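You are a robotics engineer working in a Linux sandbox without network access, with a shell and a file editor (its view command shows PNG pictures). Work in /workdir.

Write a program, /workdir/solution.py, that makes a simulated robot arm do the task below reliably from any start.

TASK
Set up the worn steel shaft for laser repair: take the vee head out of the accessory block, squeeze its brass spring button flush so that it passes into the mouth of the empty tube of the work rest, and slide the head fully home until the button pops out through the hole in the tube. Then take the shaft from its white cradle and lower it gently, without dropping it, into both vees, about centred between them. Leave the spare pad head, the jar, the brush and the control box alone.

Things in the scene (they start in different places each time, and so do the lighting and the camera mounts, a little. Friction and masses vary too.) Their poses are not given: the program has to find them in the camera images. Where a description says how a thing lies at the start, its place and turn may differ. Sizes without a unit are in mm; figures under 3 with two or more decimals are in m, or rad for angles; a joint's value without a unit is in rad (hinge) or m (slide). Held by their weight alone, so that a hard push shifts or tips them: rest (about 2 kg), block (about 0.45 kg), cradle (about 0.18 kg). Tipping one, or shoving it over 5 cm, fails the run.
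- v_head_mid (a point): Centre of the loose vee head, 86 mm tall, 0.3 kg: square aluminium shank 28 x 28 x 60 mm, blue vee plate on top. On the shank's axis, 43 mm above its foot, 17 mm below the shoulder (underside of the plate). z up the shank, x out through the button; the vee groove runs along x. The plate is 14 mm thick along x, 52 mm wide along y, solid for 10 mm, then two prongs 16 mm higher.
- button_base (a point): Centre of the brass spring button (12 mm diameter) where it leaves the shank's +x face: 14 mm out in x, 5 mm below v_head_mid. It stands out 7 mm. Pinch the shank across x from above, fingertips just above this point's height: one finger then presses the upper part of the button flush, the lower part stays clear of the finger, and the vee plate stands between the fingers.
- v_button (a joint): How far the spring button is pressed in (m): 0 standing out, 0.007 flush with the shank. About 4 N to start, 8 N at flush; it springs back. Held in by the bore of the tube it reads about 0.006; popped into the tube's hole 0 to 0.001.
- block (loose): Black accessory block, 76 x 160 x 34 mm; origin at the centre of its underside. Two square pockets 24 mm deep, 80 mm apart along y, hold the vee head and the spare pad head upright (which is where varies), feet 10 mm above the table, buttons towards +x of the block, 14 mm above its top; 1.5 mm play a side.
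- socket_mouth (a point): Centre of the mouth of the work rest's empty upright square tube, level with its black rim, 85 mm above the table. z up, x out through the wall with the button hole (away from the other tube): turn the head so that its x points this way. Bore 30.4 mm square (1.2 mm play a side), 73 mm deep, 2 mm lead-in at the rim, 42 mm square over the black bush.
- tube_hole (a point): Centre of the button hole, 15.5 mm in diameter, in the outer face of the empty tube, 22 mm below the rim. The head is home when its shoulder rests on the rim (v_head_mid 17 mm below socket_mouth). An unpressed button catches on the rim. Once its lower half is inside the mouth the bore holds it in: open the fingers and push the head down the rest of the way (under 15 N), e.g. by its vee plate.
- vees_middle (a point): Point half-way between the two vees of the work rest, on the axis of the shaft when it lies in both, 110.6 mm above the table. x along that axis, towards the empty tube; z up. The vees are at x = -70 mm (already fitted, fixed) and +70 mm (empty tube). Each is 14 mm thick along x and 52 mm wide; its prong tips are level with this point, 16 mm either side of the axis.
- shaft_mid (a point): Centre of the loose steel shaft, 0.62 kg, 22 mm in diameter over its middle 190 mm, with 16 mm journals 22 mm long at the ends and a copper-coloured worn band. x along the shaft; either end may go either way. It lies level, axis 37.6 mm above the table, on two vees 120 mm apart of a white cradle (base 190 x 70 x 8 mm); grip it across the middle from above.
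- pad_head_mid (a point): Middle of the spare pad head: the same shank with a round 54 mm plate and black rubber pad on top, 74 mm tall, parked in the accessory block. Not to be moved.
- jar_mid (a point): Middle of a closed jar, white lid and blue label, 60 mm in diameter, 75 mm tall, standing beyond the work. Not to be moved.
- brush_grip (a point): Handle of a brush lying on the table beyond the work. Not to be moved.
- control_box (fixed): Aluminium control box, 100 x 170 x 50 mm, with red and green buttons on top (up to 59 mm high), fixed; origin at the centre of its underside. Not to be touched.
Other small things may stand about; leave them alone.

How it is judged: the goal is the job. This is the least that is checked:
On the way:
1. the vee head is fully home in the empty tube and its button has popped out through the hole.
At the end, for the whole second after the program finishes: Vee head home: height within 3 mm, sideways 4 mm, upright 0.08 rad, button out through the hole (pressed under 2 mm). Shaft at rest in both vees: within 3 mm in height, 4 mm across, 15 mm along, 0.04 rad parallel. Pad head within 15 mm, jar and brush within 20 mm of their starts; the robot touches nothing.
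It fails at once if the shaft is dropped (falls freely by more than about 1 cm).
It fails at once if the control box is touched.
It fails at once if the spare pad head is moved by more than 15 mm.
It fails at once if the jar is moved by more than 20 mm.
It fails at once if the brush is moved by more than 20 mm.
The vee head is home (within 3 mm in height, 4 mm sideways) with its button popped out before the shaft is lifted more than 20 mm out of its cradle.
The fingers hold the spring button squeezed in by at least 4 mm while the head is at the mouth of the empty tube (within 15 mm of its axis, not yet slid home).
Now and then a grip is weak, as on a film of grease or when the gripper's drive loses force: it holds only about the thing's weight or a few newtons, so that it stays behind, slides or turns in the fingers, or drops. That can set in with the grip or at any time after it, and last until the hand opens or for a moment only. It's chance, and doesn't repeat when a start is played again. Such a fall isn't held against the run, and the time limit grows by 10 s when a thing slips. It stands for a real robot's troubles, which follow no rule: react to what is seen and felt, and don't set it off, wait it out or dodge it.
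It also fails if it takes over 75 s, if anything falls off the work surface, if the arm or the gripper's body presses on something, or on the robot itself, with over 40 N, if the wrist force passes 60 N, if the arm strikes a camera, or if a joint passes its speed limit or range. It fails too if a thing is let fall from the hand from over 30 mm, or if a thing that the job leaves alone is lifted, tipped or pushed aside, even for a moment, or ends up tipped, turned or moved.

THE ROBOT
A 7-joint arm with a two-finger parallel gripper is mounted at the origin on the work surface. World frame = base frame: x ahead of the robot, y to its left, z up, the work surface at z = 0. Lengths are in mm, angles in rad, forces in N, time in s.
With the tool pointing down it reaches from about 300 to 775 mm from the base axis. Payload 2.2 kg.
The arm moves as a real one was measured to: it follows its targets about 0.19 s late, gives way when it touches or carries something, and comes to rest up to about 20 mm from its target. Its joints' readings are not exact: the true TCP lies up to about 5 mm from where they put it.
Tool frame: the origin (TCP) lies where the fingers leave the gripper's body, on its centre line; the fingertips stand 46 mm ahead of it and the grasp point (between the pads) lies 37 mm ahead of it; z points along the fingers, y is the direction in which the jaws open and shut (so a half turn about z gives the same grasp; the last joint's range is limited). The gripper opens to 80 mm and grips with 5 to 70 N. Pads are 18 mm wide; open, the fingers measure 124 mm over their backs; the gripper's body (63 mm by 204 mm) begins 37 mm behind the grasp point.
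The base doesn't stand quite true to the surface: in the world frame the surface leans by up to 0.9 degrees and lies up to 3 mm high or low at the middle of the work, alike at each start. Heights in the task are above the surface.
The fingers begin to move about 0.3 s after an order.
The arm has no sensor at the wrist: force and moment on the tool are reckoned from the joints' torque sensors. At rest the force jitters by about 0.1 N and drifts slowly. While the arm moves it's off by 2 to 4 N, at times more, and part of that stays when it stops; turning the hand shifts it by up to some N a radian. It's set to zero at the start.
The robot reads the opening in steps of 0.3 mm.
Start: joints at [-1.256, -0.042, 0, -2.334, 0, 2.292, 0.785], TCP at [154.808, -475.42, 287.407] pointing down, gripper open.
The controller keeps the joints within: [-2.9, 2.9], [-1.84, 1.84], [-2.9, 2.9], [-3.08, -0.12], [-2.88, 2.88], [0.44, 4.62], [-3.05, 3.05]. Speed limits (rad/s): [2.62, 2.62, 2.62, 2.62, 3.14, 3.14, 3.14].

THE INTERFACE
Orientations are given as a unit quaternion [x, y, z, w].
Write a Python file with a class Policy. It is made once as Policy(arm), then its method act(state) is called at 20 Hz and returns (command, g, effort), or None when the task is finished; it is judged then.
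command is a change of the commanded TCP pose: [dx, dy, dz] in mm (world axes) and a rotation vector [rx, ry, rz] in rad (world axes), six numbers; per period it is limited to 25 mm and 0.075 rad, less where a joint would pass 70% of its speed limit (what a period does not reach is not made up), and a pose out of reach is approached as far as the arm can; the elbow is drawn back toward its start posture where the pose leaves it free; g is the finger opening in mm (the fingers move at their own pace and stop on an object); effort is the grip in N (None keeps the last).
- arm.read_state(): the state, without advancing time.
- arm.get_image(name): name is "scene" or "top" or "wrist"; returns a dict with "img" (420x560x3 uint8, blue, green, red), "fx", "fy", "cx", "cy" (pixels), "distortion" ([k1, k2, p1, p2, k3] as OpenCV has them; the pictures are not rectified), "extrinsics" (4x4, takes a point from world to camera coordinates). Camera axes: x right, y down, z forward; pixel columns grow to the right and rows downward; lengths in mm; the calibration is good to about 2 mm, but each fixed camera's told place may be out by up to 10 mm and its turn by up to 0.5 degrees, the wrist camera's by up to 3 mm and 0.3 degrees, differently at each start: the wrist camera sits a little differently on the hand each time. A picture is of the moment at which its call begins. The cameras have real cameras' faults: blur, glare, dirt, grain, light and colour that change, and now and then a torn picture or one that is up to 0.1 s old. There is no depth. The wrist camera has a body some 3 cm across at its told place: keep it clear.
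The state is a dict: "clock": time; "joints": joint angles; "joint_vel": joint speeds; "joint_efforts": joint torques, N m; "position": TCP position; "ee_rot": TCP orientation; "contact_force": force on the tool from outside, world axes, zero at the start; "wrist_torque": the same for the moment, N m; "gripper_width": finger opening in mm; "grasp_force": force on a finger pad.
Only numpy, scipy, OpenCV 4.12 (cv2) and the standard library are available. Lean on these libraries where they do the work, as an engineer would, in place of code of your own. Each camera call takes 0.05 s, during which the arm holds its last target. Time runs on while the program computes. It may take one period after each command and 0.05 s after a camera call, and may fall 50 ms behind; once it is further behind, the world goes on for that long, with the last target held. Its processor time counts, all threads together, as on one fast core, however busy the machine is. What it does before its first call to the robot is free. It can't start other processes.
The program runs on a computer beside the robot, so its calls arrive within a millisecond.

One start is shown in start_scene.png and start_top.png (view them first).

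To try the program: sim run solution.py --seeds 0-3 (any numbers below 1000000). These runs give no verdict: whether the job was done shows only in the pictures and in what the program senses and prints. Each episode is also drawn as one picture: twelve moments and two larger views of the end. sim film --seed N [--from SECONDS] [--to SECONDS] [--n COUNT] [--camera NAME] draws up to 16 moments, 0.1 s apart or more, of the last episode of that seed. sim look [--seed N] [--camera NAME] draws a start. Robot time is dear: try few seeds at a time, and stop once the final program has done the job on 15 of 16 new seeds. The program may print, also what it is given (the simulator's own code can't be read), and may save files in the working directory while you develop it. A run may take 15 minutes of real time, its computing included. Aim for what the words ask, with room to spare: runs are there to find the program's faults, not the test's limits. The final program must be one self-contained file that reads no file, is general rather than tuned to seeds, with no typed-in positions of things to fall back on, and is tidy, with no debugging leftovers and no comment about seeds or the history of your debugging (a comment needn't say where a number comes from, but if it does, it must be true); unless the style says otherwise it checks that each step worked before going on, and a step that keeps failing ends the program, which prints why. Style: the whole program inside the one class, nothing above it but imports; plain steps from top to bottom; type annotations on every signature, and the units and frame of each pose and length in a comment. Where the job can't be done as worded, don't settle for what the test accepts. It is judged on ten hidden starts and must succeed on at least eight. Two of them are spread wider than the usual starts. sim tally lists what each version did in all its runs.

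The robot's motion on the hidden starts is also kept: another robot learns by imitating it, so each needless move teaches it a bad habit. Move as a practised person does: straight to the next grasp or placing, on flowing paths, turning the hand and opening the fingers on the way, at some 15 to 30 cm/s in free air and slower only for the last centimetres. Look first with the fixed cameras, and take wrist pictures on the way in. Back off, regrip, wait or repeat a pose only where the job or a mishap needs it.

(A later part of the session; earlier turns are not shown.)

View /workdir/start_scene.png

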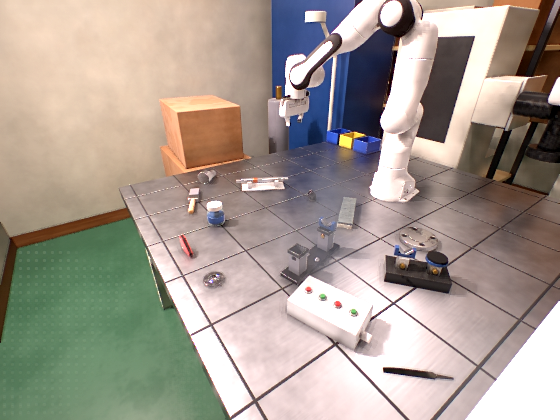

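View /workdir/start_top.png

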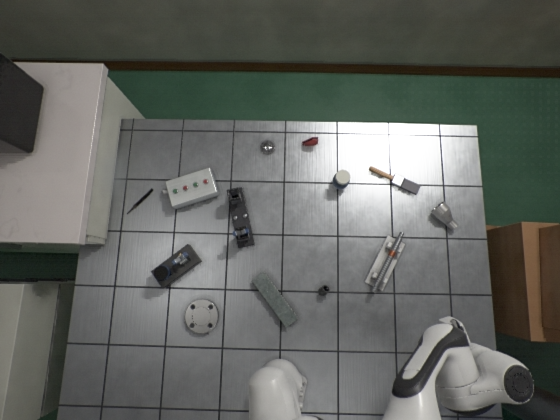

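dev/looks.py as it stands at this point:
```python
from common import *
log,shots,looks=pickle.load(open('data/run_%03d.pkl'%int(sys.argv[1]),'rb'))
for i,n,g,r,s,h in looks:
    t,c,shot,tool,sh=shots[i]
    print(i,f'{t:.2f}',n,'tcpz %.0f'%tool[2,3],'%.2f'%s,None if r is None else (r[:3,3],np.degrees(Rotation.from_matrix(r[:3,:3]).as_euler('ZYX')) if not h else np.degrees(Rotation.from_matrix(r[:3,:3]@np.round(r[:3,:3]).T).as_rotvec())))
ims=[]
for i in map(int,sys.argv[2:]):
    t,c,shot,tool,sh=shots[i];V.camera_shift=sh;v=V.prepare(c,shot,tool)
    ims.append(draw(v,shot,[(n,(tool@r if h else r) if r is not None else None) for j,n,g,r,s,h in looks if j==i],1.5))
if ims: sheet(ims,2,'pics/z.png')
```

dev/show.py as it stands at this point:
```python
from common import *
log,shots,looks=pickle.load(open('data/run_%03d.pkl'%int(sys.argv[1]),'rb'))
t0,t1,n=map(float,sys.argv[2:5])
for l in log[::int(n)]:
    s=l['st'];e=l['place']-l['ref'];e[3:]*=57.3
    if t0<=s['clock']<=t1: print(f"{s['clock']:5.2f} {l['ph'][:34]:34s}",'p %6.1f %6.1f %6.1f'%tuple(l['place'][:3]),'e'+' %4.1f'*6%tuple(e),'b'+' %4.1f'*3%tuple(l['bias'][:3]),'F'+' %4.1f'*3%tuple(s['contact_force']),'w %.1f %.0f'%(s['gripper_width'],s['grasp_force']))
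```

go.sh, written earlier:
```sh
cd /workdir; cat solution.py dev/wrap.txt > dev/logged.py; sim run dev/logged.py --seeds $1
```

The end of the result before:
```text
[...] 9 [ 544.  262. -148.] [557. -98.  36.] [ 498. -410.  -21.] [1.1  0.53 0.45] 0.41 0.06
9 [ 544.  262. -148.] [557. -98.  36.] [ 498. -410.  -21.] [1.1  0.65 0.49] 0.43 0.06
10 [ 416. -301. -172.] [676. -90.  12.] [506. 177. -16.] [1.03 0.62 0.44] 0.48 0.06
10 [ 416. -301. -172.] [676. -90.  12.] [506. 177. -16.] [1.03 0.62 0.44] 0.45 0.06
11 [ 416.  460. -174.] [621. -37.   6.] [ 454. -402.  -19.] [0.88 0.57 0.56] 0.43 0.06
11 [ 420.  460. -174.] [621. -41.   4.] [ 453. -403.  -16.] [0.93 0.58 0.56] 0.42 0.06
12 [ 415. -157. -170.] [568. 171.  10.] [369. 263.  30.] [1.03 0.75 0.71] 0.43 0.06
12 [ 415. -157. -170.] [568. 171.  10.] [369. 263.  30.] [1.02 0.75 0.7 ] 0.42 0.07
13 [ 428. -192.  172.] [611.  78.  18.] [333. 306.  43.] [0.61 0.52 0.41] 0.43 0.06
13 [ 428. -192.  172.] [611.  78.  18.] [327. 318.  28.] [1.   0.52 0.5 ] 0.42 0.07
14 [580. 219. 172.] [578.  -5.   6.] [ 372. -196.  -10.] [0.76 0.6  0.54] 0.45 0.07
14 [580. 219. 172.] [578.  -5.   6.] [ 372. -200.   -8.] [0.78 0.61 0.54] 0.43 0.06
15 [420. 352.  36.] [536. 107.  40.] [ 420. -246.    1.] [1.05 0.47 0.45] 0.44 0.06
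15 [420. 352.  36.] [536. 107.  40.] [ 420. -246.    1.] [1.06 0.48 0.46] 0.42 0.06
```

```bash
cd /workdir; export OMP_NUM_THREADS=1 OPENBLAS_NUM_THREADS=1
bash dev/go.sh 0; python3 dev/looks.py 0; python3 dev/show.py 0 0 100 2
```

```text
seed 0: stopped at 29.34 s: the program stopped with an error, or used up its computing time (29.34 s, 0.54 s of it while the program computed)
  peaks (forces smoothed over 0.04 s; joint_speed as a share of its limit): {'wrist_N': 15.85, 'joint_speed': 0.51}
  printed:
    Traceback (most recent call last):
      File "/workdir/dev/logged.py", line 580, in act
        if r is None: pickle.dump((s.log,s.shots,s.looks),open(s.path,'wb'))
                      ~~~~~~~~~~~^^^^^^^^^^^^^^^^^^^^^^^^^^^^^^^^^^^^^^^^^^^
    OSError: [Errno 27] File too large
    /workdir/data/run_000.pkl
    stopped: could not line up with the fitted rest
seed 0 drawn, picture: /workdir/pics/film_18_0.png
1 run
Traceback (most recent call last):
  File "/workdir/dev/looks.py", line 2, in <module>
    log,shots,looks=pickle.load(open('data/run_%03d.pkl'%int(sys.argv[1]),'rb'))
                    ~~~~~~~~~~~^^^^^^^^^^^^^^^^^^^^^^^^^^^^^^^^^^^^^^^^^^^^^^^^^
_pickle.UnpicklingError: pickle data was truncated
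Traceback (most recent call last):
  File "/workdir/dev/show.py", line 2, in <module>
    log,shots,looks=pickle.load(open('data/run_%03d.pkl'%int(sys.argv[1]),'rb'))
                    ~~~~~~~~~~~^^^^^^^^^^^^^^^^^^^^^^^^^^^^^^^^^^^^^^^^^^^^^^^^^
_pickle.UnpicklingError: pickle data was truncated
```

View /workdir/pics/film_18_0.png

```bash
cd /workdir; ls -la data/run*; df -h .
```

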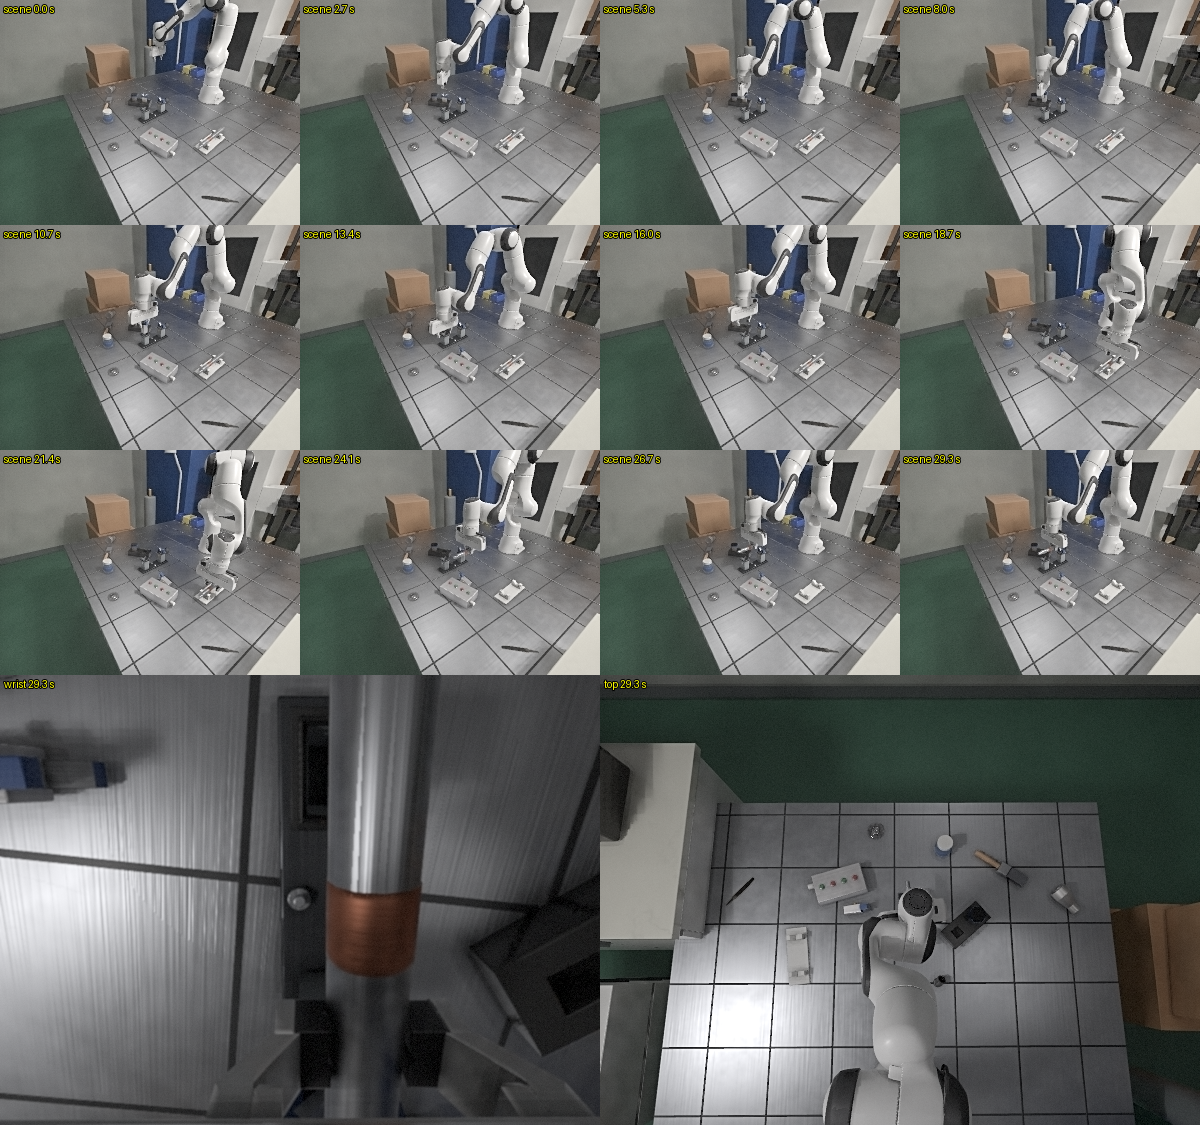

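```text
-rw-r--r-- 1 agent agent 67108864 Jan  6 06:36 data/run_000.pkl
Filesystem      Size  Used Avail Use% Mounted on
/dev/vda        252G  2.2G   79G   3% /
```

```bash
cd /workdir; export OMP_NUM_THREADS=1 OPENBLAS_NUM_THREADS=1
python3 - <<'E'
import pickle,cv2
u=pickle._Unpickler(open('data/run_000.pkl','rb'))
try:u.load()
except Exception as e: print(e)
st=[x for m in u.metastack for x in m]+u.stack
log=st[0]; shots=[x for x in st if isinstance(x,tuple) and len(x)==5]
print(len(log),len(shots))
pickle.dump((log,shots,[]),open('data/run_000.pkl','wb'))
print([(i,round(s[0],2)) for i,s in enumerate(shots)])
s=open('dev/wrap.txt').read()
s=s.replace("pickle.dump((s.log,s.shots,s.looks),","pickle.dump((s.log,[(a,b,c|{'img':cv2.imencode('.jpg',c['img'],[cv2.IMWRITE_JPEG_QUALITY,97])[1]},d,e) for a,b,c,d,e in s.shots],s.looks),")
open('dev/wrap.txt','w').write(s)
s=open('dev/common.py').read()
s+='''
def load(k):
    log,shots,looks=pickle.load(open('data/run_%03d.pkl'%int(k),'rb'))
    for s in shots:
        if s[2]['img'].ndim<3: s[2]['img']=cv2.imdecode(s[2]['img'],1)
    return log,shots,looks
'''
open('dev/common.py','w').write(s)
E
sed -i "s/^log,shots,looks=pickle.*/log,shots,looks=load(sys.argv[1])/" dev/show.py dev/looks.py
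python3 dev/show.py 0 0 24 2
```

```text

449 94
[(0, 0.05), (1, 0.1), (2, 0.15), (3, 2.25), (4, 2.35), (5, 2.45), (6, 2.55), (7, 2.65), (8, 2.75), (9, 2.85), (10, 2.95), (11, 3.05), (12, 3.15), (13, 3.25), (14, 3.35), (15, 3.45), (16, 3.55), (17, 3.65), (18, 3.75), (19, 3.85), (20, 3.95), (21, 4.05), (22, 4.15), (23, 4.25), (24, 4.35), (25, 4.45), (26, 4.55), (27, 4.65), (28, 4.75), (29, 4.85), (30, 4.95), (31, 8.6), (32, 8.7), (33, 8.8), (34, 8.9), (35, 9.06), (36, 9.16), (37, 9.34), (38, 9.44), (39, 9.59), (40, 9.69), (41, 9.79), (42, 9.89), (43, 9.99), (44, 10.09), (45, 10.19), (46, 10.29), (47, 10.39), (48, 17.44), (49, 17.54), (50, 17.64), (51, 17.74), (52, 17.84), (53, 17.94), (54, 18.04), (55, 18.14), (56, 18.24), (57, 18.34), (58, 18.44), (59, 18.54), (60, 18.64), (61, 18.74), (62, 18.84), (63, 18.94), (64, 19.04), (65, 19.14), (66, 19.24), (67, 19.34), (68, 19.44), (69, 19.54), (70, 19.64), (71, 19.74), (72, 19.84), (73, 19.94), (74, 20.04), (75, 20.14), (76, 20.24), (77, 20.34), (78, 24.34), (79, 24.44), (80, 24.54), (81, 24.64), (82, 24.74), (83, 24.84), (84, 24.94), (85, 25.04), (86, 25.14), (87, 25.24), (88, 25.34), (89, 25.44), (90, 25.54), (91, 25.64), (92, 25.74), (93, 25.84)]
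 0.45 pick_head/approach/follow/wait_for p  154.7 -475.1  285.5 e -0.0 -0.0 -0.0 -0.0 -0.0  0.0 b  0.0  0.0  0.0 F  0.0 -0.5  0.2 w 80.5 0
 0.55 pick_head/approach/follow/wait_for p  154.7 -475.1  285.5 e -0.0 -0.0 -0.0 -0.0 -0.0  0.0 b  0.0  0.0 -0.0 F -0.1 -0.8 -0.1 w 80.5 0
 0.65 pick_head/approach/follow/wait_for p  154.7 -475.1  285.5 e -0.0 -0.0 -0.0 -0.0 -0.0 -0.0 b  0.0  0.0 -0.0 F -0.0 -0.5  0.2 w 80.5 0
 0.75 pick_head/approach/follow/wait_for p  154.8 -474.8  285.3 e -2.0 -1.6  0.3  0.0  0.0 -0.1 b  0.4  0.3 -0.1 F  0.2  0.2 -0.2 w 80.5 0
 0.85 pick_head/approach/follow/wait_for p  157.1 -472.9  284.0 e -5.3 -4.4  0.2  0.2  0.1 -0.2 b  1.6  1.4 -0.1 F -0.5 -0.9  0.7 w 74.4 0
 0.95 pick_head/approach/follow/wait_for p  164.3 -467.9  281.1 e -7.0 -7.1 -0.7  0.5  0.2  0.0 b  2.8  2.6 -0.0 F -2.9 -1.0  0.3 w 64.9 0
 1.05 pick_head/approach/follow/wait_for p  177.5 -459.8  276.7 e -5.9 -9.2 -2.3  0.7  0.3  0.4 b  4.1  3.9  0.6 F -2.0 -0.9 -1.8 w 58.8 0
 1.15 pick_head/approach/follow/wait_for p  195.2 -447.8  272.0 e -3.2 -9.9 -3.7  0.6  0.4  0.5 b  5.2  5.1  1.6 F -1.9 -1.5 -0.9 w 58.1 0
 1.25 pick_head/approach/follow/wait_for p  215.2 -432.1  268.1 e -0.7 -9.2 -3.7  0.5  0.5  0.4 b  5.6  6.4  2.7 F -2.2 -2.1  0.6 w 58.1 0
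 1.35 pick_head/approach/follow/wait_for p  236.1 -413.9  265.3 e  0.6 -7.8 -2.2  0.3  0.4  0.3 b  5.5  7.6  3.5 F -2.6 -1.3 -1.3 w 58.1 0
 1.45 pick_head/approach/follow/wait_for p  257.3 -394.2  262.7 e  0.4 -6.3  0.1  0.1  0.2  0.1 b  5.3  8.9  3.7 F -3.0 -0.9 -1.6 w 58.1 0
 1.55 pick_head/approach/follow/wait_for p  278.8 -373.4  259.4 e -0.7 -4.8  1.8 -0.1  0.1  0.0 b  5.4 10.1  3.2 F -2.5  0.6 -1.3 w 58.1 0
 1.65 pick_head/approach/follow/wait_for p  300.9 -351.8  255.0 e -2.0 -3.1  2.7 -0.2  0.1 -0.0 b  5.9 11.2  2.5 F -1.5  1.6 -3.4 w 58.1 0
 1.75 pick_head/approach/follow/wait_for p  322.9 -329.1  251.3 e -3.5 -0.5  4.2 -0.5  0.1 -0.0 b  6.9 11.6  1.4 F -4.4  0.9 -2.8 w 58.1 0
 1.85 pick_head/approach/follow/wait_for p  345.1 -306.5  247.7 e -4.5  2.4  5.8 -0.6 -0.1 -0.1 b  8.1 11.0  0.1 F -1.5 -1.0 -0.4 w 58.1 0
 1.95 pick_head/approach/follow/wait_for p  366.1 -284.4  242.2 e -6.0  5.4  5.4 -0.6 -0.3 -0.1 b  9.4  9.8 -1.1 F -2.6  1.8 -1.8 w 58.1 0
 2.05 pick_head/approach/follow/wait_for p  385.8 -264.4  235.7 e -7.3  7.5  3.6 -0.3 -0.5 -0.2 b 10.6  8.6 -2.3 F -2.7 -0.6 -0.7 w 58.1 0
 2.15 pick_head/approach/follow/wait_for p  405.1 -248.3  230.1 e -7.2  7.2  2.2 -0.1 -0.4 -0.2 b 11.9  7.3 -3.1 F -4.7  1.5 -0.4 w 58.1 0
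 2.35 pick_head/approach                 p  439.7 -225.5  221.1 e -4.0  3.2  0.3  0.1 -0.2 -0.1 b 14.3  5.1 -3.6 F -3.5 -1.5 -2.3 w 58.1 0
 2.55 pick_head/approach                 p  462.9 -211.2  214.1 e -0.1  1.8  0.1  0.2 -0.0  0.2 b 15.1  4.2 -3.4 F -3.1 -0.1 -0.5 w 58.1 0
 2.75 pick_head/approach                 p  474.3 -204.4  203.6 e  6.8  8.1  4.6  0.1 -0.0  1.0 b 12.8  1.7 -5.4 F -4.0  0.4  1.2 w 58.1 0
 2.95 pick_head/approach                 p  473.1 -211.2  182.1 e  6.0  2.2  7.9  0.0 -0.0  0.1 b 10.3 -0.2 -7.9 F -3.8  1.0  2.1 w 58.1 0
 3.15 pick_head/approach                 p  470.4 -216.7  150.6 e  3.6 -3.4  3.6  0.1  0.1 -0.2 b  8.0  1.4 -10.2 F -3.6  0.5 -1.1 w 58.1 0
 3.35 pick_head/approach                 p  469.7 -212.7  122.3 e  3.1  0.5 -4.8  0.3  0.2 -0.0 b  6.1  1.9 -8.8 F -4.1 -0.9 -0.2 w 58.1 0
 3.55 pick_head/approach                 p  469.4 -210.7  111.4 e  2.6  2.5 -9.8  0.3  0.2  0.0 b  4.4  0.4 -6.3 F -4.8  2.3 -1.0 w 58.1 0
 3.75 pick_head/approach                 p  469.0 -213.3  111.7 e  1.9  0.1 -10.0  0.1  0.0 -0.2 b  3.1 -0.0 -3.8 F -4.0  1.9 -3.0 w 58.1 0
 3.95 pick_head/approach                 p  469.3 -214.9  113.9 e  2.0 -1.2 -8.5 -0.1 -0.1 -0.1 b  2.1  0.6 -1.3 F -5.1  1.2 -1.1 w 58.1 0
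 4.15 pick_head/approach                 p  470.7 -214.7  116.7 e  3.3 -1.3 -6.0 -0.4 -0.3  0.1 b  0.3  1.4  1.2 F -3.7  2.2 -1.1 w 58.1 0
 4.35 pick_head/approach                 p  471.1 -214.8  118.2 e  3.6 -1.3 -4.5 -0.5 -0.4  0.2 b -1.9  2.1  3.7 F -4.0 -0.0 -4.0 w 58.1 0
 4.55 pick_head/approach                 p  469.9 -214.7  119.1 e  2.4 -1.1 -3.6 -0.4 -0.5 -0.3 b -3.5  2.8  6.0 F -3.5  0.3 -0.9 w 58.1 0
 4.75 pick_head/approach                 p  468.6 -213.7  120.7 e  1.1 -0.1 -1.9 -0.3 -0.3 -0.6 b -4.4  3.1  7.5 F -3.3 -0.3 -1.9 w 58.1 0
 4.95 pick_head/press/follow/wait_for    p  468.1 -212.8  122.4 e  0.7  0.6 -0.3 -0.2 -0.1 -0.7 b -4.8  2.8  7.9 F -3.5  0.9 -3.1 w 58.1 0
 5.05 pick_head/press/follow/wait_for    p  468.0 -212.8  122.8 e  0.6  0.6 -0.0 -0.2 -0.1 -0.6 b -5.0  2.6  7.9 F -3.6  0.2 -2.0 w 58.1 0
 5.15 pick_head/press/follow/wait_for    p  467.7 -213.0  122.8 e  0.4  0.2 -0.3 -0.1 -0.1 -0.4 b -5.1  2.5  7.9 F -4.5 -0.4 -1.5 w 58.1 0
 5.25 pick_head/press/wait_for           p  467.0 -213.4  122.4 e -0.3 -0.2  1.1 -0.1  0.0 -0.3 b -5.1  2.6  7.9 F -4.0 -1.2 -1.0 w 58.1 0
 5.35 pick_head/press/wait_for           p  465.7 -213.2  121.3 e -1.5 -0.0  4.4 -0.1  0.2 -0.2 b -4.7  2.6  7.9 F -3.4  1.2 -0.4 w 58.1 0
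 5.45 pick_head/press/wait_for           p  464.0 -212.6  119.9 e -3.2  0.7  8.3 -0.1  0.5 -0.1 b -3.9  2.4  7.9 F -3.2 -0.5  0.3 w 58.1 0
 5.55 pick_head/press/wait_for           p  462.9 -211.6  117.5 e -4.3  1.6 11.6 -0.0  0.8 -0.1 b -2.7  2.0  7.9 F -2.7  1.3  0.5 w 58.1 0
 5.65 pick_head/press/wait_for           p  462.4 -210.8  114.4 e -4.9  2.4 11.7  0.1  0.9 -0.1 b -1.5  1.4  7.9 F -4.3  0.1 -0.1 w 58.1 0
 5.75 pick_head/press/wait_for           p  462.4 -210.6  111.6 e -4.8  2.6 10.5  0.2  0.8 -0.0 b -0.2  0.6  7.9 F -2.7  0.9  0.7 w 58.1 0
 5.85 pick_head/press/wait_for           p  462.6 -211.0  109.4 e -4.7  2.3 10.0  0.1  0.6 -0.0 b  1.0 -0.1  7.9 F -3.1  2.0 -0.7 w 58.1 0
 5.95 pick_head/press/wait_for           p  462.6 -211.5  107.7 e -4.6  1.7  9.8  0.1  0.5 -0.0 b  2.3 -0.7  7.9 F -2.8 -0.3 -0.9 w 58.1 0
 6.05 pick_head/press/wait_for           p  463.1 -211.9  106.3 e -4.2  1.3 10.0  0.1  0.3 -0.0 b  3.5 -1.1  7.9 F -4.6  1.5 -0.3 w 58.1 0
 6.15 pick_head/press/wait_for           p  464.0 -212.3  105.0 e -3.2  1.0 10.4  0.0  0.2 -0.0 b  4.6 -1.4  7.9 F -3.0  1.7 -0.4 w 58.1 0
 6.25 pick_head/press/wait_for           p  465.1 -212.5  103.7 e -2.1  0.8 10.6  0.0  0.2 -0.0 b  5.3 -1.7  7.9 F -3.9  0.6 -0.9 w 58.1 0
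 6.35 pick_head/press/wait_for           p  466.0 -212.6  102.1 e -1.2  0.6 10.6  0.0  0.1 -0.0 b  5.7 -1.9  7.9 F -3.1  1.7  0.3 w 58.1 0
 6.45 pick_head/press/wait_for           p  466.6 -212.7  100.4 e -0.6  0.5 10.5  0.0  0.1  0.0 b  5.9 -2.0  7.9 F -4.1  1.1  0.5 w 58.1 0
 6.55 pick_head/press/wait_for           p  467.0 -212.9   99.0 e -0.2  0.3 10.7  0.0  0.0  0.0 b  6.0 -2.1  7.9 F -5.9  1.4  5.8 w 58.1 0
 6.65 pick_head/close/wait_for           p  467.4 -213.2   99.1 e  0.2 -0.0 -0.1 -0.0 -0.1  0.0 b  6.0 -2.1  7.9 F -5.1  1.7  3.0 w 58.1 0
 6.75 pick_head/close/wait_for           p  468.0 -213.4   99.4 e  0.8 -0.2  0.3 -0.0 -0.2 -0.0 b  6.0 -2.1  7.9 F -5.6  2.2  0.2 w 58.1 0
 6.85 pick_head/close/wait_for           p  469.5 -213.9  100.5 e  2.3 -0.7  1.3 -0.0 -0.4 -0.0 b  6.0 -2.1  7.9 F -4.4  1.7 -2.2 w 58.1 0
 6.95 pick_head/close/wait_for           p  470.4 -214.4  101.1 e  3.2 -1.2  1.9 -0.0 -0.5 -0.0 b  6.0 -2.1  7.9 F -5.1  1.2  0.2 w 55.7 0
 7.05 pick_head/close/wait_for           p  470.6 -214.6  101.2 e  3.3 -1.4  2.0 -0.0 -0.5 -0.0 b  6.0 -2.1  7.9 F -5.3  0.7 -1.2 w 47.1 0
 7.15 pick_head/close/wait_for           p  470.6 -214.6  101.1 e  3.4 -1.4  2.0 -0.0 -0.5 -0.0 b  6.0 -2.1  7.9 F -4.9  0.5 -0.4 w 37.3 0
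 7.25 pick_head/close/wait_for           p  470.7 -214.7  101.2 e  3.5 -1.5  2.1 -0.1 -0.5 -0.0 b  6.0 -2.1  7.9 F -4.8  0.9 -4.8 w 27.8 52
 7.35 pick_head/close/wait_for           p  470.7 -214.9  101.2 e  3.4 -1.7  2.0 -0.0 -0.5 -0.0 b  6.0 -2.1  7.9 F -3.7  1.0 -0.9 w 27.5 70
 7.45 insert_head/rise/wait_for          p  470.7 -214.9  101.2 e  3.5 -1.7  2.1 -0.0 -0.5 -0.0 b  6.0 -2.1  7.9 F -3.8  0.5 -0.5 w 27.5 70
 7.55 insert_head/rise/wait_for          p  470.7 -214.9  101.2 e  3.5 -1.7  2.1 -0.0 -0.5 -0.0 b  6.0 -2.1  7.9 F -3.8  0.8 -0.7 w 27.5 70
 7.65 insert_head/rise/wait_for          p  470.7 -214.9  101.3 e  3.5 -1.7  0.9 -0.0 -0.5 -0.0 b  6.0 -2.1  7.9 F -2.9  0.6 -3.8 w 27.5 70
 7.75 insert_head/rise/wait_for          p  470.9 -215.0  101.8 e  3.7 -1.8 -5.6 -0.0 -0.6 -0.0 b  6.0 -2.1  7.9 F -2.7  1.1 -6.2 w 27.5 70
 7.85 insert_head/rise/wait_for          p  471.5 -215.6  106.0 e  4.2 -2.3 -14.2 -0.0 -0.6 -0.0 b  6.0 -2.1  7.9 F -2.6  0.5 -5.5 w 27.5 70
 7.95 insert_head/approach/follow/wait_f p  471.9 -216.0  116.5 e  4.7 -2.8 -20.8  0.1 -0.4 -0.1 b  4.8 -1.3  9.2 F -6.4  2.0 -5.3 w 27.5 70
 8.05 insert_head/approach/follow/wait_f p  472.7 -216.2  134.1 e  5.5 -3.0 -23.0  0.1 -0.1 -0.1 b  3.5 -0.4 10.4 F -3.4  1.3 -6.8 w 27.5 70
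 8.15 insert_head/approach/follow/wait_f p  474.4 -216.4  159.8 e  6.3 -4.7 -17.5 -0.1 -0.1  0.1 b  2.3  0.7 11.7 F -3.5 -1.3 -5.4 w 27.5 70
 8.25 insert_head/approach/follow/wait_f p  477.0 -212.4  187.3 e  3.1 -9.7 -8.7 -0.2 -0.4  1.5 b  1.2  2.0 12.9 F -4.8 -1.8 -3.4 w 27.5 70
 8.35 insert_head/approach/follow/wait_f p  481.6 -200.3  210.1 e -2.5 -13.9 -1.0 -0.3 -0.6  2.6 b  1.5  3.2 13.7 F -4.0 -2.7 -4.8 w 27.5 70
 8.45 insert_head/approach/follow/wait_f p  490.8 -178.0  224.7 e -7.2 -13.6  3.6 -0.4 -0.6  3.0 b  2.8  4.5 12.9 F -3.5 -0.3 -2.2 w 27.5 70
 8.60 insert_head/approach               p  512.5 -131.7  233.1 e -10.0 -6.1  8.1 -0.1 -0.6  3.3 b  4.7  6.3 11.0 F -1.2 -2.4 -3.8 w 27.5 70
 8.80 insert_head/approach               p  539.9  -79.4  231.0 e -13.4 -2.7  6.0  0.5 -0.4  4.4 b  7.2  7.7  8.5 F -0.3  1.4 -4.5 w 27.5 70
 9.06 insert_head/approach               p  569.1  -43.6  224.2 e -3.9  1.9 -0.8  0.7  0.1  1.6 b  9.6  8.4  7.9 F -1.2  0.6 -3.4 w 27.5 70
 9.34 insert_head/approach               p  577.8  -36.5  222.5 e  4.7  8.7 -2.5  0.5  0.2  0.0 b  7.7  5.9  9.3 F  2.1  1.0 -3.4 w 27.5 70
 9.59 insert_head/approach               p  577.2  -44.9  222.2 e  6.6  7.7  5.4  0.0  0.5 -0.3 b  5.2  3.4  8.4 F  0.5  1.1 -2.7 w 27.5 70
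 9.79 insert_head/approach               p  572.0  -52.5  214.2 e  2.4  3.9 11.5 -0.0  1.0 -0.7 b  3.2  1.0  5.9 F  0.6  0.7 -2.5 w 27.5 70
 9.99 insert_head/approach               p  567.6  -55.7  192.9 e -2.0  0.8  2.4 -0.1  0.9 -0.9 b  4.0  0.3  4.0 F -1.0 -0.6 -4.4 w 27.5 70
10.19 insert_head/approach               p  567.9  -55.3  181.5 e -1.7  1.1 -5.9 -0.2  0.7 -0.7 b  5.1 -0.4  6.0 F  1.2 -0.8 -3.9 w 27.5 70
10.39 insert_head/follow/wait_for        p  569.0  -55.4  182.1 e -0.6  0.9 -5.3 -0.2  0.4 -0.2 b  5.6 -1.0  8.5 F -0.1  0.6 -4.4 w 27.5 70
10.49 insert_head/follow/wait_for        p  569.9  -55.6  183.0 e  0.2  0.8 -4.6 -0.2  0.3 -0.1 b  5.6 -1.2  9.8 F  0.2  1.5 -4.6 w 27.5 70
10.59 insert_head/follow/wait_for        p  570.6  -56.1  183.8 e  0.9  0.3 -3.9 -0.2  0.2 -0.0 b  5.4 -1.3 11.0 F  0.7  0.9 -3.5 w 27.5 70
10.69 insert_head/press/follow/wait_for  p  570.7  -56.8  184.3 e  1.0 -0.5 -2.4 -0.2  0.1  0.0 b  5.1 -1.2 11.9 F  1.4  0.6 -3.8 w 27.5 70
10.79 insert_head/press/follow/wait_for  p  570.6  -57.6  184.3 e  0.9 -1.3  0.2 -0.2  0.1  0.0 b  4.8 -0.9 12.0 F -0.0  0.4 -2.9 w 27.5 70
10.89 insert_head/press/follow/wait_for  p  570.7  -58.2  184.3 e  1.0 -1.8  3.9 -0.3  0.1  0.0 b  4.6 -0.4 11.1 F  0.0  1.1 -2.3 w 27.5 70
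10.99 insert_head/press/follow/wait_for  p  570.7  -58.4  183.2 e  1.0 -2.0  8.7 -0.3 -0.1  0.0 b  4.2  0.2  9.9 F  1.7  1.0 -4.0 w 27.5 70
11.09 insert_head/press/follow/wait_for  p  570.1  -58.2  177.8 e  0.4 -1.9 11.6 -0.2 -0.2  0.0 b  4.1  0.8  8.6 F  0.2 -0.5 -2.2 w 27.5 70
11.19 insert_head/press/wait_for         p  570.8  -58.1  175.6 e  1.1 -1.7 18.2 -0.2 -0.6  0.0 b  3.8  1.3  8.6 F -3.9  0.6 10.1 w 27.5 70
11.29 insert_head/wait_for               p  570.8  -57.9  175.5 e  1.1 -1.5 -0.0 -0.3 -0.6  0.1 b  3.5  1.7  8.6 F -6.5 -0.4 13.3 w 27.5 70
11.39 insert_head/wait_for               p  571.0  -57.8  176.0 e  1.3 -1.5  0.5 -0.3 -0.7  0.1 b  3.1  2.2  8.6 F -2.2 -0.3  1.9 w 27.5 70
11.49 insert_head/wait_for               p  571.0  -57.9  176.2 e  1.3 -1.5  0.7 -0.2 -0.7  0.0 b  2.7  2.6  8.6 F -1.0 -0.6 -1.3 w 27.5 70
11.59 insert_head/wait_for               p  571.0  -57.8  176.1 e  1.3 -1.5  0.6 -0.1 -0.7  0.0 b  2.3  3.1  8.6 F  0.6  0.7 -1.7 w 30.0 6
11.69 insert_head/wait_for               p  571.1  -56.8  176.1 e  1.4 -0.5  0.6 -0.1 -0.7  0.0 b  1.9  3.3  8.6 F  0.7 -0.6  0.1 w 38.6 0
11.79 insert_head/press/follow/wait_for  p  571.2  -55.7  176.2 e  1.5  0.6  0.7 -0.0 -0.7  0.1 b  1.4  3.2  8.6 F  1.9 -0.4 -1.4 w 48.3 0
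11.89 insert_head/press/follow/wait_for  p  570.9  -55.3  175.9 e  1.2  1.1  0.4 -0.0 -0.6  0.1 b  1.0  2.9  8.6 F  2.9 -0.7 -1.3 w 58.1 0
11.99 insert_head/press/follow/wait_for  p  570.4  -55.6  175.7 e  0.7  0.7  0.2 -0.0 -0.4  0.0 b  0.8  2.7  8.6 F  2.3 -0.4 -1.7 w 64.9 0
12.09 insert_head/press/follow/wait_for  p  570.1  -56.3  175.5 e  0.4  0.0  1.7 -0.1 -0.3  0.0 b  0.7  2.6  8.6 F  1.8 -0.1 -0.6 w 65.8 0
12.19 insert_head/press/follow/wait_for  p  569.9  -56.9  175.3 e  0.2 -0.6  5.7 -0.1 -0.3 -0.0 b  0.6  2.8  8.6 F  1.8  0.1 -1.7 w 66.1 0
12.29 insert_head/press/follow/wait_for  p  569.5  -56.9  173.8 e -0.2 -0.6 10.6 -0.1 -0.1 -0.0 b  0.6  2.9  8.6 F  0.5  1.3  0.2 w 66.1 0
12.39 insert_head/press/follow/wait_for  p  568.1  -56.4  169.0 e -1.5 -0.0 13.7 -0.0  0.3  0.0 b  1.0  3.0  8.6 F  0.1 -0.6 -0.7 w 66.1 0
12.49 insert_head/press/follow/wait_for  p  566.5  -55.7  161.6 e -3.2  0.6 15.0  0.1  0.9  0.0 b  1.8  2.9  8.6 F  2.9  0.5  1.1 w 66.1 0
12.59 insert_head/press/wait_for         p  566.3  -55.4  153.1 e -3.4  0.9 15.1  0.1  1.0  0.0 b  2.8  2.6  8.6 F  0.5  1.1  0.1 w 66.1 0
12.69 insert_head/press/wait_for         p  566.7  -55.5  144.2 e -3.0  0.8 13.8  0.1  0.8  0.0 b  3.8  2.3  8.6 F  0.6  1.3  0.2 w 66.1 0
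12.79 insert_head/press/wait_for         p  566.8  -55.9  135.9 e -2.9  0.4 12.4  0.1  0.6 -0.0 b  4.6  2.2  8.6 F  1.9  0.3 -1.6 w 66.1 0
12.89 insert_head/press/wait_for         p  566.6  -56.2  129.1 e -3.1  0.2 10.9  0.1  0.5 -0.0 b  5.6  2.1  8.6 F  0.8 -0.7 -0.0 w 66.1 0
12.99 insert_head/press/wait_for         p  566.6  -56.3  124.5 e -3.1  0.1  8.9  0.1  0.5 -0.0 b  6.5  2.1  8.6 F  0.7 -0.4 -0.4 w 66.1 0
13.09 insert_head/press/wait_for         p  566.9  -56.2  122.2 e -2.7  0.2  8.2  0.1  0.3 -0.0 b  7.4  2.1  8.6 F  1.1  0.8  0.4 w 66.1 0
13.19 insert_head/press/wait_for         p  567.8  -56.1  121.3 e -1.9  0.3  8.9  0.1  0.2  0.0 b  8.0  2.0  8.6 F  0.6  0.2  0.9 w 66.1 0
13.29 insert_head/press/wait_for         p  568.6  -56.0  120.6 e -1.1  0.3  9.8  0.0  0.1  0.0 b  8.4  1.9  8.6 F -0.4 -2.1 -0.4 w 66.1 0
13.39 insert_head/press/wait_for         p  569.1  -56.1  119.5 e -0.6  0.2 10.3 -0.0  0.1  0.0 b  8.6  1.8  8.6 F -1.0 -0.3  0.7 w 66.1 0
13.49 insert_head/press/wait_for         p  569.3  -56.2  118.0 e -0.4  0.1 10.4 -0.0  0.0  0.0 b  8.7  1.8  8.6 F -1.8  1.0  0.3 w 66.1 0
13.59 insert_head/press/wait_for         p  569.3  -56.4  116.3 e -0.3 -0.0 10.3 -0.0  0.0  0.0 b  8.8  1.8  8.6 F  1.3 -0.6  0.4 w 66.1 0
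13.69 insert_head/press/wait_for         p  569.4  -56.4  114.6 e -0.3 -0.1 10.2  0.0  0.0 -0.0 b  8.9  1.8  8.6 F  1.4 -0.3  0.5 w 66.1 0
13.79 insert_head/press/wait_for         p  569.4  -56.4  113.0 e -0.2 -0.1 10.2  0.0  0.0 -0.0 b  9.0  1.8  8.6 F  1.3  0.5  0.3 w 66.1 0
13.89 insert_head/press/wait_for         p  569.5  -56.3  111.4 e -0.2 -0.0 10.2  0.0  0.0 -0.0 b  9.0  1.8  8.6 F  0.3  2.6  1.3 w 66.1 0
13.99 insert_head/press/wait_for         p  569.6  -56.3  109.8 e -0.1  0.0 10.2  0.0  0.0  0.0 b  9.1  1.8  8.6 F -0.7  1.5  1.3 w 66.1 0
14.09 insert_head/press/wait_for         p  569.7  -56.3  108.2 e -0.0  0.1 10.2  0.0  0.0  0.0 b  9.1  1.8  8.6 F -0.3  0.5  0.2 w 66.1 0
14.19 insert_head/press/wait_for         p  569.7  -56.3  106.7 e  0.0  0.1 10.3  0.0  0.0  0.0 b  9.1  1.8  8.6 F  0.8 -0.7  1.0 w 66.1 0
14.29 insert_head/press/wait_for         p  569.7  -56.3  105.1 e -0.0  0.0 10.3  0.0  0.0  0.0 b  9.1  1.7  8.6 F  0.2  0.3 -0.1 w 66.1 0
14.39 insert_head/press/wait_for         p  569.7  -56.3  103.5 e -0.0 -0.0 10.3  0.0  0.0 -0.0 b  9.1  1.7  8.6 F  0.6 -1.0  0.3 w 66.1 0
14.49 insert_head/press/wait_for         p  569.7  -56.4  101.9 e  0.0 -0.0 10.3  0.0  0.0 -0.0 b  9.1  1.8  8.6 F  1.2 -0.6  0.5 w 66.1 0
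14.59 insert_head/press/wait_for         p  569.7  -56.3  100.4 e  0.0 -0.0 10.3  0.0  0.0  0.0 b  9.1  1.8  8.6 F  0.2 -0.8 -1.2 w 66.1 0
14.69 insert_head/press/wait_for         p  569.7  -56.3   98.8 e  0.0  0.0 10.4  0.0  0.0  0.0 b  9.1  1.7  8.6 F  1.0  0.8 -1.5 w 66.1 0
14.79 insert_head/press/wait_for         p  569.7  -56.3   97.2 e  0.0  0.1 10.4  0.0  0.0  0.0 b  9.1  1.7  8.6 F  1.5 -0.1 -0.5 w 66.1 0
14.89 insert_head/press/wait_for         p  569.7  -56.3   95.6 e  0.0  0.0 10.4  0.0  0.0  0.0 b  9.0  1.7  8.6 F  1.9 -0.5  0.7 w 66.1 0
14.99 insert_head/press/wait_for         p  569.7  -56.3   94.0 e  0.0  0.0 10.4  0.0  0.0  0.0 b  9.0  1.7  8.6 F  0.2  0.5  0.6 w 66.1 0
15.09 pick_shaft/rise/wait_for           p  569.7  -56.3   92.4 e  0.0  0.0 -0.8  0.0  0.0 -0.0 b  9.0  1.7  8.6 F -0.2  0.0  1.8 w 66.1 0
15.19 pick_shaft/rise/wait_for           p  570.1  -56.4   92.0 e  0.4 -0.1 -1.3  0.0 -0.0  0.0 b  9.0  1.7  8.6 F  0.0  0.1  1.6 w 66.1 0
15.29 pick_shaft/rise/wait_for           p  572.6  -56.7   94.0 e  2.9 -0.3 -0.5 -0.0 -0.3 -0.0 b  8.3  1.8  8.6 F  1.8 -0.6 -1.2 w 66.1 0
15.39 pick_shaft/rise/wait_for           p  575.1  -56.9   97.7 e  5.4 -0.6 -3.9 -0.1 -0.8 -0.0 b  7.1  2.0  8.6 F  0.2  0.5 -2.3 w 66.1 0
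15.49 pick_shaft/rise/wait_for           p  576.5  -57.2  105.1 e  6.9 -0.9 -9.2 -0.1 -1.0 -0.0 b  5.8  2.2  9.9 F  0.2 -0.4 -1.6 w 66.1 0
15.59 pick_shaft/approach/follow/wait_fo p  577.3  -57.5  118.2 e  7.6 -1.2 -13.0 -0.2 -0.8 -0.0 b  4.6  2.5 11.1 F  1.4 -0.0 -3.2 w 66.1 0
15.69 pick_shaft/approach/follow/wait_fo p  577.9  -57.7  138.2 e  8.2 -1.4 -12.0 -0.2 -0.5 -0.0 b  3.3  2.9 12.4 F  2.5  0.6 -2.0 w 66.1 0
15.79 pick_shaft/approach/follow/wait_fo p  578.3  -57.7  162.2 e  8.6 -1.4 -6.8 -0.2 -0.5 -0.0 b  2.1  3.3 13.6 F  0.6  1.2 -2.3 w 66.1 0
15.89 pick_shaft/approach/follow/wait_fo p  577.7  -56.4  185.5 e  9.2 -2.6 -0.0 -0.3 -0.5 -0.2 b  0.8  4.0 14.2 F  0.8 -0.1 -1.3 w 66.1 0
15.99 pick_shaft/approach/follow/wait_fo p  575.2  -52.2  203.2 e  9.7 -5.1  5.5 -0.3 -0.5 -0.6 b -0.4  5.2 13.1 F -0.4 -1.7  0.2 w 59.7 0
16.09 pick_shaft/approach/follow/wait_fo p  570.0  -43.1  212.5 e  9.3 -6.8  8.3 -0.2 -0.5 -1.0 b -1.7  6.4 11.8 F -0.3 -0.3 -0.2 w 53.2 0
16.19 pick_shaft/approach/follow/wait_fo p  562.3  -27.9  213.2 e  8.1 -6.2  8.2 -0.1 -0.1 -1.2 b -2.9  7.7 10.6 F  1.6 -2.0 -0.1 w 52.0 0
16.29 pick_shaft/approach/follow/wait_fo p  552.5   -7.9  209.4 e  6.4 -4.2  4.4  0.2  0.8 -1.4 b -4.2  8.9  9.3 F -0.1 -1.7 -0.8 w 52.0 0
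16.39 pick_shaft/approach/follow/wait_fo p  542.5   15.2  205.7 e  5.9 -2.3  0.7  0.4  1.4 -1.5 b -5.4  9.8  8.9 F -1.0 -1.8 -1.0 w 52.0 0
16.49 pick_shaft/approach/follow/wait_fo p  532.3   40.2  203.9 e  6.4 -1.0 -1.1  0.5  1.3 -1.7 b -6.7 10.1  9.1 F -0.9 -1.1 -2.7 w 52.0 0
16.59 pick_shaft/approach/follow/wait_fo p  520.6   66.9  204.1 e  6.3 -0.1 -0.9  0.6  1.1 -1.9 b -7.9 10.2  9.5 F -2.5  0.2 -0.7 w 52.0 0
16.69 pick_shaft/approach/follow/wait_fo p  506.9   95.0  205.6 e  4.9  0.6  0.6  0.7  0.9 -2.0 b -9.2 10.1  9.4 F -4.3 -0.4 -1.2 w 52.0 0
16.79 pick_shaft/approach/follow/wait_fo p  492.1  123.9  207.3 e  2.8  1.1  2.3  0.6  0.8 -2.0 b -10.2  9.8  8.8 F -3.2 -0.3 -1.8 w 52.0 0
16.89 pick_shaft/approach/follow/wait_fo p  476.9  152.7  208.3 e  0.4  1.3  3.3  0.5  0.7 -1.9 b -10.5  9.4  7.9 F -3.6 -1.3 -1.1 w 52.0 0
16.99 pick_shaft/approach/follow/wait_fo p  461.9  180.8  208.4 e -1.8  1.1  3.4  0.2  0.5 -1.7 b -10.2  9.1  6.9 F -3.8 -2.1 -0.5 w 52.0 0
17.09 pick_shaft/approach/follow/wait_fo p  447.9  207.8  207.6 e -3.5  0.7  2.6  0.0  0.3 -1.5 b -9.2  8.8  6.0 F -5.3 -1.4 -0.9 w 52.0 0
17.19 pick_shaft/approach/follow/wait_fo p  435.1  232.9  207.4 e -4.7  0.0  2.4 -0.1  0.1 -1.3 b -8.0  8.7  5.3 F -5.6 -0.4 -0.9 w 52.0 0
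17.29 pick_shaft/approach/follow/wait_fo p  422.9  255.4  207.8 e -6.3 -1.3  2.8 -0.2 -0.1 -1.0 b -6.7  9.0  4.5 F -7.1 -2.0 -1.6 w 52.0 0
17.44 pick_shaft/approach                p  406.0  283.8  208.7 e -9.4 -3.4  3.7 -0.2 -0.5 -0.5 b -4.9 10.4  3.0 F -9.3 -5.3 -1.5 w 52.0 0
17.64 pick_shaft/approach                p  394.2  312.6  209.2 e -8.2 -3.6  4.2  0.1 -0.8 -0.2 b -2.4 12.6  0.5 F -7.7 -5.5 -1.7 w 52.0 0
17.84 pick_shaft/approach                p  390.4  332.1  205.7 e -6.0  2.5  0.7  0.4 -0.6  1.0 b  0.1 12.3 -0.6 F -8.9 -2.6 -0.8 w 52.0 0
18.04 pick_shaft/approach                p  389.0  336.0  199.0 e -3.9  8.9  2.8  0.2 -0.0  0.6 b  2.5  9.8 -1.6 F -6.4 -2.6  1.1 w 52.0 0
18.24 pick_shaft/approach                p  390.9  330.1  185.2 e  0.9  5.7 11.3 -0.4  0.3  0.7 b  2.7  7.3 -4.1 F -11.3 -3.7  0.9 w 52.0 0
18.44 pick_shaft/approach                p  391.0  324.9  154.6 e  1.1  0.5  9.5 -0.1  0.1  1.8 b  1.8  6.3 -6.6 F -8.7 -4.3  1.0 w 52.0 0
18.64 pick_shaft/approach                p  388.3  323.1  120.1 e -1.6 -1.3  1.8  0.1  0.4  2.3 b  2.3  6.9 -8.4 F -9.2 -4.0  0.6 w 52.0 0
18.84 pick_shaft/approach                p  385.7  322.5   97.2 e -4.2 -1.9 -4.6 -0.0  0.4  1.9 b  4.6  8.0 -6.6 F -9.0 -5.1 -0.8 w 52.0 0
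19.04 pick_shaft/approach                p  388.6  325.0   92.3 e -1.4  0.5 -6.8  0.0  0.2  1.7 b  6.0  8.2 -4.1 F -7.9 -5.8 -1.0 w 52.0 0
19.24 pick_shaft/approach                p  392.5  326.8   94.7 e  2.6  2.3 -4.7  0.2 -0.3  1.7 b  4.9  6.9 -1.6 F -10.2 -2.6 -0.7 w 52.0 0
19.44 pick_shaft/approach                p  392.9  326.5   94.6 e  3.0  2.0 -4.8  0.1 -0.4  1.6 b  3.1  5.7  0.9 F -10.4 -4.2 -2.5 w 52.0 0
19.64 pick_shaft/approach                p  392.7  326.7   94.6 e  2.9  2.2 -5.0  0.1 -0.4  1.4 b  1.3  4.4  3.4 F -9.3 -2.6 -0.6 w 52.0 0
19.84 pick_shaft/approach                p  392.9  327.4   95.9 e  2.9  2.9 -3.9  0.3 -0.4  0.9 b -0.4  2.7  5.8 F -9.7 -3.7 -1.6 w 52.0 0
20.04 pick_shaft/approach                p  392.9  327.4   98.1 e  2.9  2.8 -1.9  0.4 -0.4  0.6 b -2.2  0.9  7.2 F -9.4 -2.0 -0.3 w 52.0 0
20.24 pick_shaft/approach                p  391.2  325.7   99.2 e  1.1  1.1 -0.7  0.1 -0.2  0.3 b -3.2  0.0  7.8 F -8.9 -4.2 -2.4 w 52.0 0
20.39 pick_shaft/follow/wait_for         p  390.2  324.9   99.6 e  0.2  0.4 -0.1  0.0 -0.1  0.0 b -3.3 -0.2  7.9 F -8.0 -4.9 -0.6 w 52.0 0
20.49 pick_shaft/follow/wait_for         p  389.8  324.7   99.5 e -0.0  0.3  0.0  0.0 -0.1 -0.1 b -3.3 -0.3  7.9 F -6.7 -4.4 -2.1 w 52.0 0
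20.59 pick_shaft/follow/wait_for         p  389.7  324.5   99.2 e -0.2  0.0  0.4 -0.0 -0.1 -0.2 b -3.3 -0.4  7.9 F -6.5 -3.2 -1.4 w 52.0 0
20.69 pick_shaft/follow/wait_for         p  389.2  323.9   98.6 e -0.6 -0.6  3.3 -0.2 -0.1 -0.2 b -3.2 -0.2  7.2 F -7.5 -3.2 -1.2 w 52.0 0
20.79 pick_shaft/follow/wait_for         p  388.1  322.7   97.3 e -1.7 -1.8  7.7 -0.4  0.0 -0.2 b -2.7  0.2  5.9 F -8.3 -2.9  0.9 w 52.0 0
20.89 pick_shaft/follow/wait_for         p  386.8  321.5   94.1 e -3.0 -3.0 11.0 -0.7  0.2 -0.2 b -1.9  1.0  4.7 F -9.5 -3.5 -0.8 w 52.0 0
20.99 pick_shaft/follow/wait_for         p  385.4  320.8   88.3 e -4.4 -3.7 10.6 -0.8  0.4 -0.2 b -0.7  2.1  3.4 F -8.5 -4.8  1.7 w 52.0 0
21.09 pick_shaft/follow/wait_for         p  384.4  320.5   81.5 e -5.4 -4.0  6.7 -0.7  0.4 -0.3 b  0.5  3.2  2.2 F -8.1 -4.4 -0.6 w 52.0 0
21.19 pick_shaft/close/wait_for          p  384.1  320.4   76.3 e -5.7 -4.1  1.9 -0.6  0.4 -0.4 b  0.5  3.2  2.2 F -8.9 -3.3  0.8 w 52.0 0
21.29 pick_shaft/close/wait_for          p  384.8  320.9   74.4 e -5.1 -3.6 -0.1 -0.5  0.4 -0.5 b  0.5  3.2  2.2 F -9.4 -2.2 -0.9 w 52.0 0
21.39 pick_shaft/close/wait_for          p  385.3  321.4   74.7 e -4.6 -3.1  0.2 -0.5  0.4 -0.7 b  0.5  3.2  2.2 F -9.1 -4.0  1.5 w 52.0 0
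21.49 pick_shaft/close/wait_for          p  385.5  322.0   74.9 e -4.3 -2.5  0.5 -0.5  0.3 -0.8 b  0.5  3.2  2.2 F -9.5 -2.2 -1.3 w 49.9 0
21.59 pick_shaft/close/wait_for          p  385.4  322.4   75.0 e -4.4 -2.1  0.5 -0.5  0.3 -0.9 b  0.5  3.2  2.2 F -8.2 -3.3 -2.3 w 41.3 0
21.69 pick_shaft/close/wait_for          p  385.4  322.4   74.9 e -4.5 -2.0  0.4 -0.5  0.3 -0.9 b  0.5  3.2  2.2 F -8.7 -3.0 -2.3 w 31.2 0
21.79 pick_shaft/close/wait_for          p  385.2  323.2   75.1 e -4.6 -1.3  0.6 -0.4  0.3 -0.9 b  0.5  3.2  2.2 F -6.0 -4.9 -3.5 w 21.4 23
21.89 pick_shaft/close/wait_for          p  385.2  323.2   74.9 e -4.7 -1.3  0.5 -0.5  0.3 -0.9 b  0.5  3.2  2.2 F -9.3 -3.8  1.8 w 20.8 70
21.99 lay_shaft/rise/wait_for            p  385.2  323.2   74.9 e -4.7 -1.3  0.4 -0.5  0.3 -0.9 b  0.5  3.2  2.2 F -10.1 -4.2  3.9 w 20.8 70
22.09 lay_shaft/rise/wait_for            p  385.2  323.2   74.9 e -4.6 -1.3  0.5 -0.4  0.3 -0.9 b  0.5  3.2  2.2 F -10.4 -4.1  4.0 w 20.8 70
22.19 lay_shaft/rise/wait_for            p  385.2  323.2   75.0 e -4.6 -1.3  0.4 -0.4  0.3 -0.9 b  0.5  3.2  2.2 F -9.9 -4.0  2.5 w 20.8 70
22.29 lay_shaft/rise/wait_for            p  385.3  323.2   75.1 e -4.5 -1.2 -3.4 -0.4  0.4 -0.9 b  0.5  3.2  2.2 F -9.5 -3.4 -2.5 w 20.8 70
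22.39 lay_shaft/rise/wait_for            p  385.5  323.3   75.5 e -4.3 -1.2 -13.1 -0.3  0.4 -0.9 b  0.5  3.2  2.2 F -8.9 -2.8 -8.1 w 20.8 70
22.49 lay_shaft/rise/wait_for            p  386.3  323.3   78.7 e -3.6 -1.1 -24.9 -0.3  0.5 -1.0 b  0.5  3.2  2.2 F -9.3 -3.9 -10.9 w 20.8 70
22.59 lay_shaft/rise/wait_for            p  388.1  323.5   88.9 e -1.8 -1.0 -33.1 -0.4  0.6 -1.0 b  1.2  3.6  3.4 F -10.4 -3.9 -10.8 w 20.8 70
22.69 lay_shaft/approach/follow/wait_for p  391.0  324.2  107.2 e  1.2 -0.2 -34.2 -0.5  0.5 -0.9 b  1.1  3.7  4.7 F -8.4 -3.4 -11.5 w 20.8 70
22.79 lay_shaft/approach/follow/wait_for p  394.5  325.5  133.9 e  4.6  1.0 -26.0 -0.5  0.2 -0.7 b  0.0  3.5  5.9 F -7.9 -1.2 -8.8 w 20.8 70
22.89 lay_shaft/approach/follow/wait_for p  396.6  326.6  161.2 e  6.5  3.0 -14.0 -0.2 -0.3 -0.5 b -1.2  2.8  7.2 F -7.7 -3.4 -7.0 w 20.8 70
22.99 lay_shaft/approach/follow/wait_for p  396.5  325.4  181.1 e  4.9  7.0 -4.5  0.1 -0.6 -0.3 b -2.5  1.5  8.4 F -7.7 -4.5 -4.9 w 20.8 70
23.09 lay_shaft/approach/follow/wait_for p  394.2  319.3  189.5 e -0.1 10.7 -0.4  0.2 -0.5 -0.1 b -2.9  0.3  8.7 F -9.1 -2.5 -5.6 w 20.8 70
23.19 lay_shaft/approach/follow/wait_for p  393.5  306.0  188.3 e -5.0 11.7 -1.7 -0.1 -0.1  0.1 b -1.8 -1.0  9.0 F -13.3  0.4 -6.5 w 20.8 70
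23.29 lay_shaft/approach/follow/wait_for p  397.0  286.1  183.5 e -6.6 10.0 -6.5 -0.7  0.6  0.2 b -0.6 -2.2 10.3 F -9.6  0.2 -7.1 w 20.8 70
23.39 lay_shaft/approach/follow/wait_for p  405.4  261.9  180.3 e -4.5  7.6 -9.7 -1.0  1.2  0.0 b  0.7 -3.5 11.5 F -10.1 -2.5 -8.9 w 20.8 70
23.49 lay_shaft/approach/follow/wait_for p  416.2  235.3  180.6 e -0.7  5.8 -9.4 -1.0  1.4 -0.1 b  1.2 -4.7 12.8 F -9.4 -2.4 -8.2 w 20.8 70
23.59 lay_shaft/approach/follow/wait_for p  426.8  207.3  183.5 e  2.1  5.0 -6.5 -0.8  1.2 -0.2 b  0.7 -6.0 14.0 F -7.2 -2.8 -8.5 w 20.8 70
23.69 lay_shaft/approach/follow/wait_for p  435.4  177.8  186.7 e  2.4  4.4 -3.3 -0.5  1.0 -0.2 b -0.0 -7.2 15.1 F -9.6 -4.8 -5.1 w 20.8 70
23.79 lay_shaft/approach/follow/wait_for p  442.2  146.9  188.9 e  0.7  3.4 -1.1 -0.3  0.9 -0.1 b -0.4 -8.3 15.6 F -8.4 -1.8 -6.7 w 20.8 70
23.89 lay_shaft/approach/follow/wait_for p  448.3  115.2  189.9 e -1.8  1.9 -0.1 -0.2  0.8 -0.1 b -0.0 -9.0 15.7 F -8.9 -3.2 -9.3 w 20.8 70
23.99 lay_shaft/approach/follow/wait_for p  454.8   83.9  190.3 e -3.8  0.2  0.3  0.0  0.7 -0.1 b  1.0 -9.2 15.6 F -9.1 -4.2 -8.8 w 20.8 70
```

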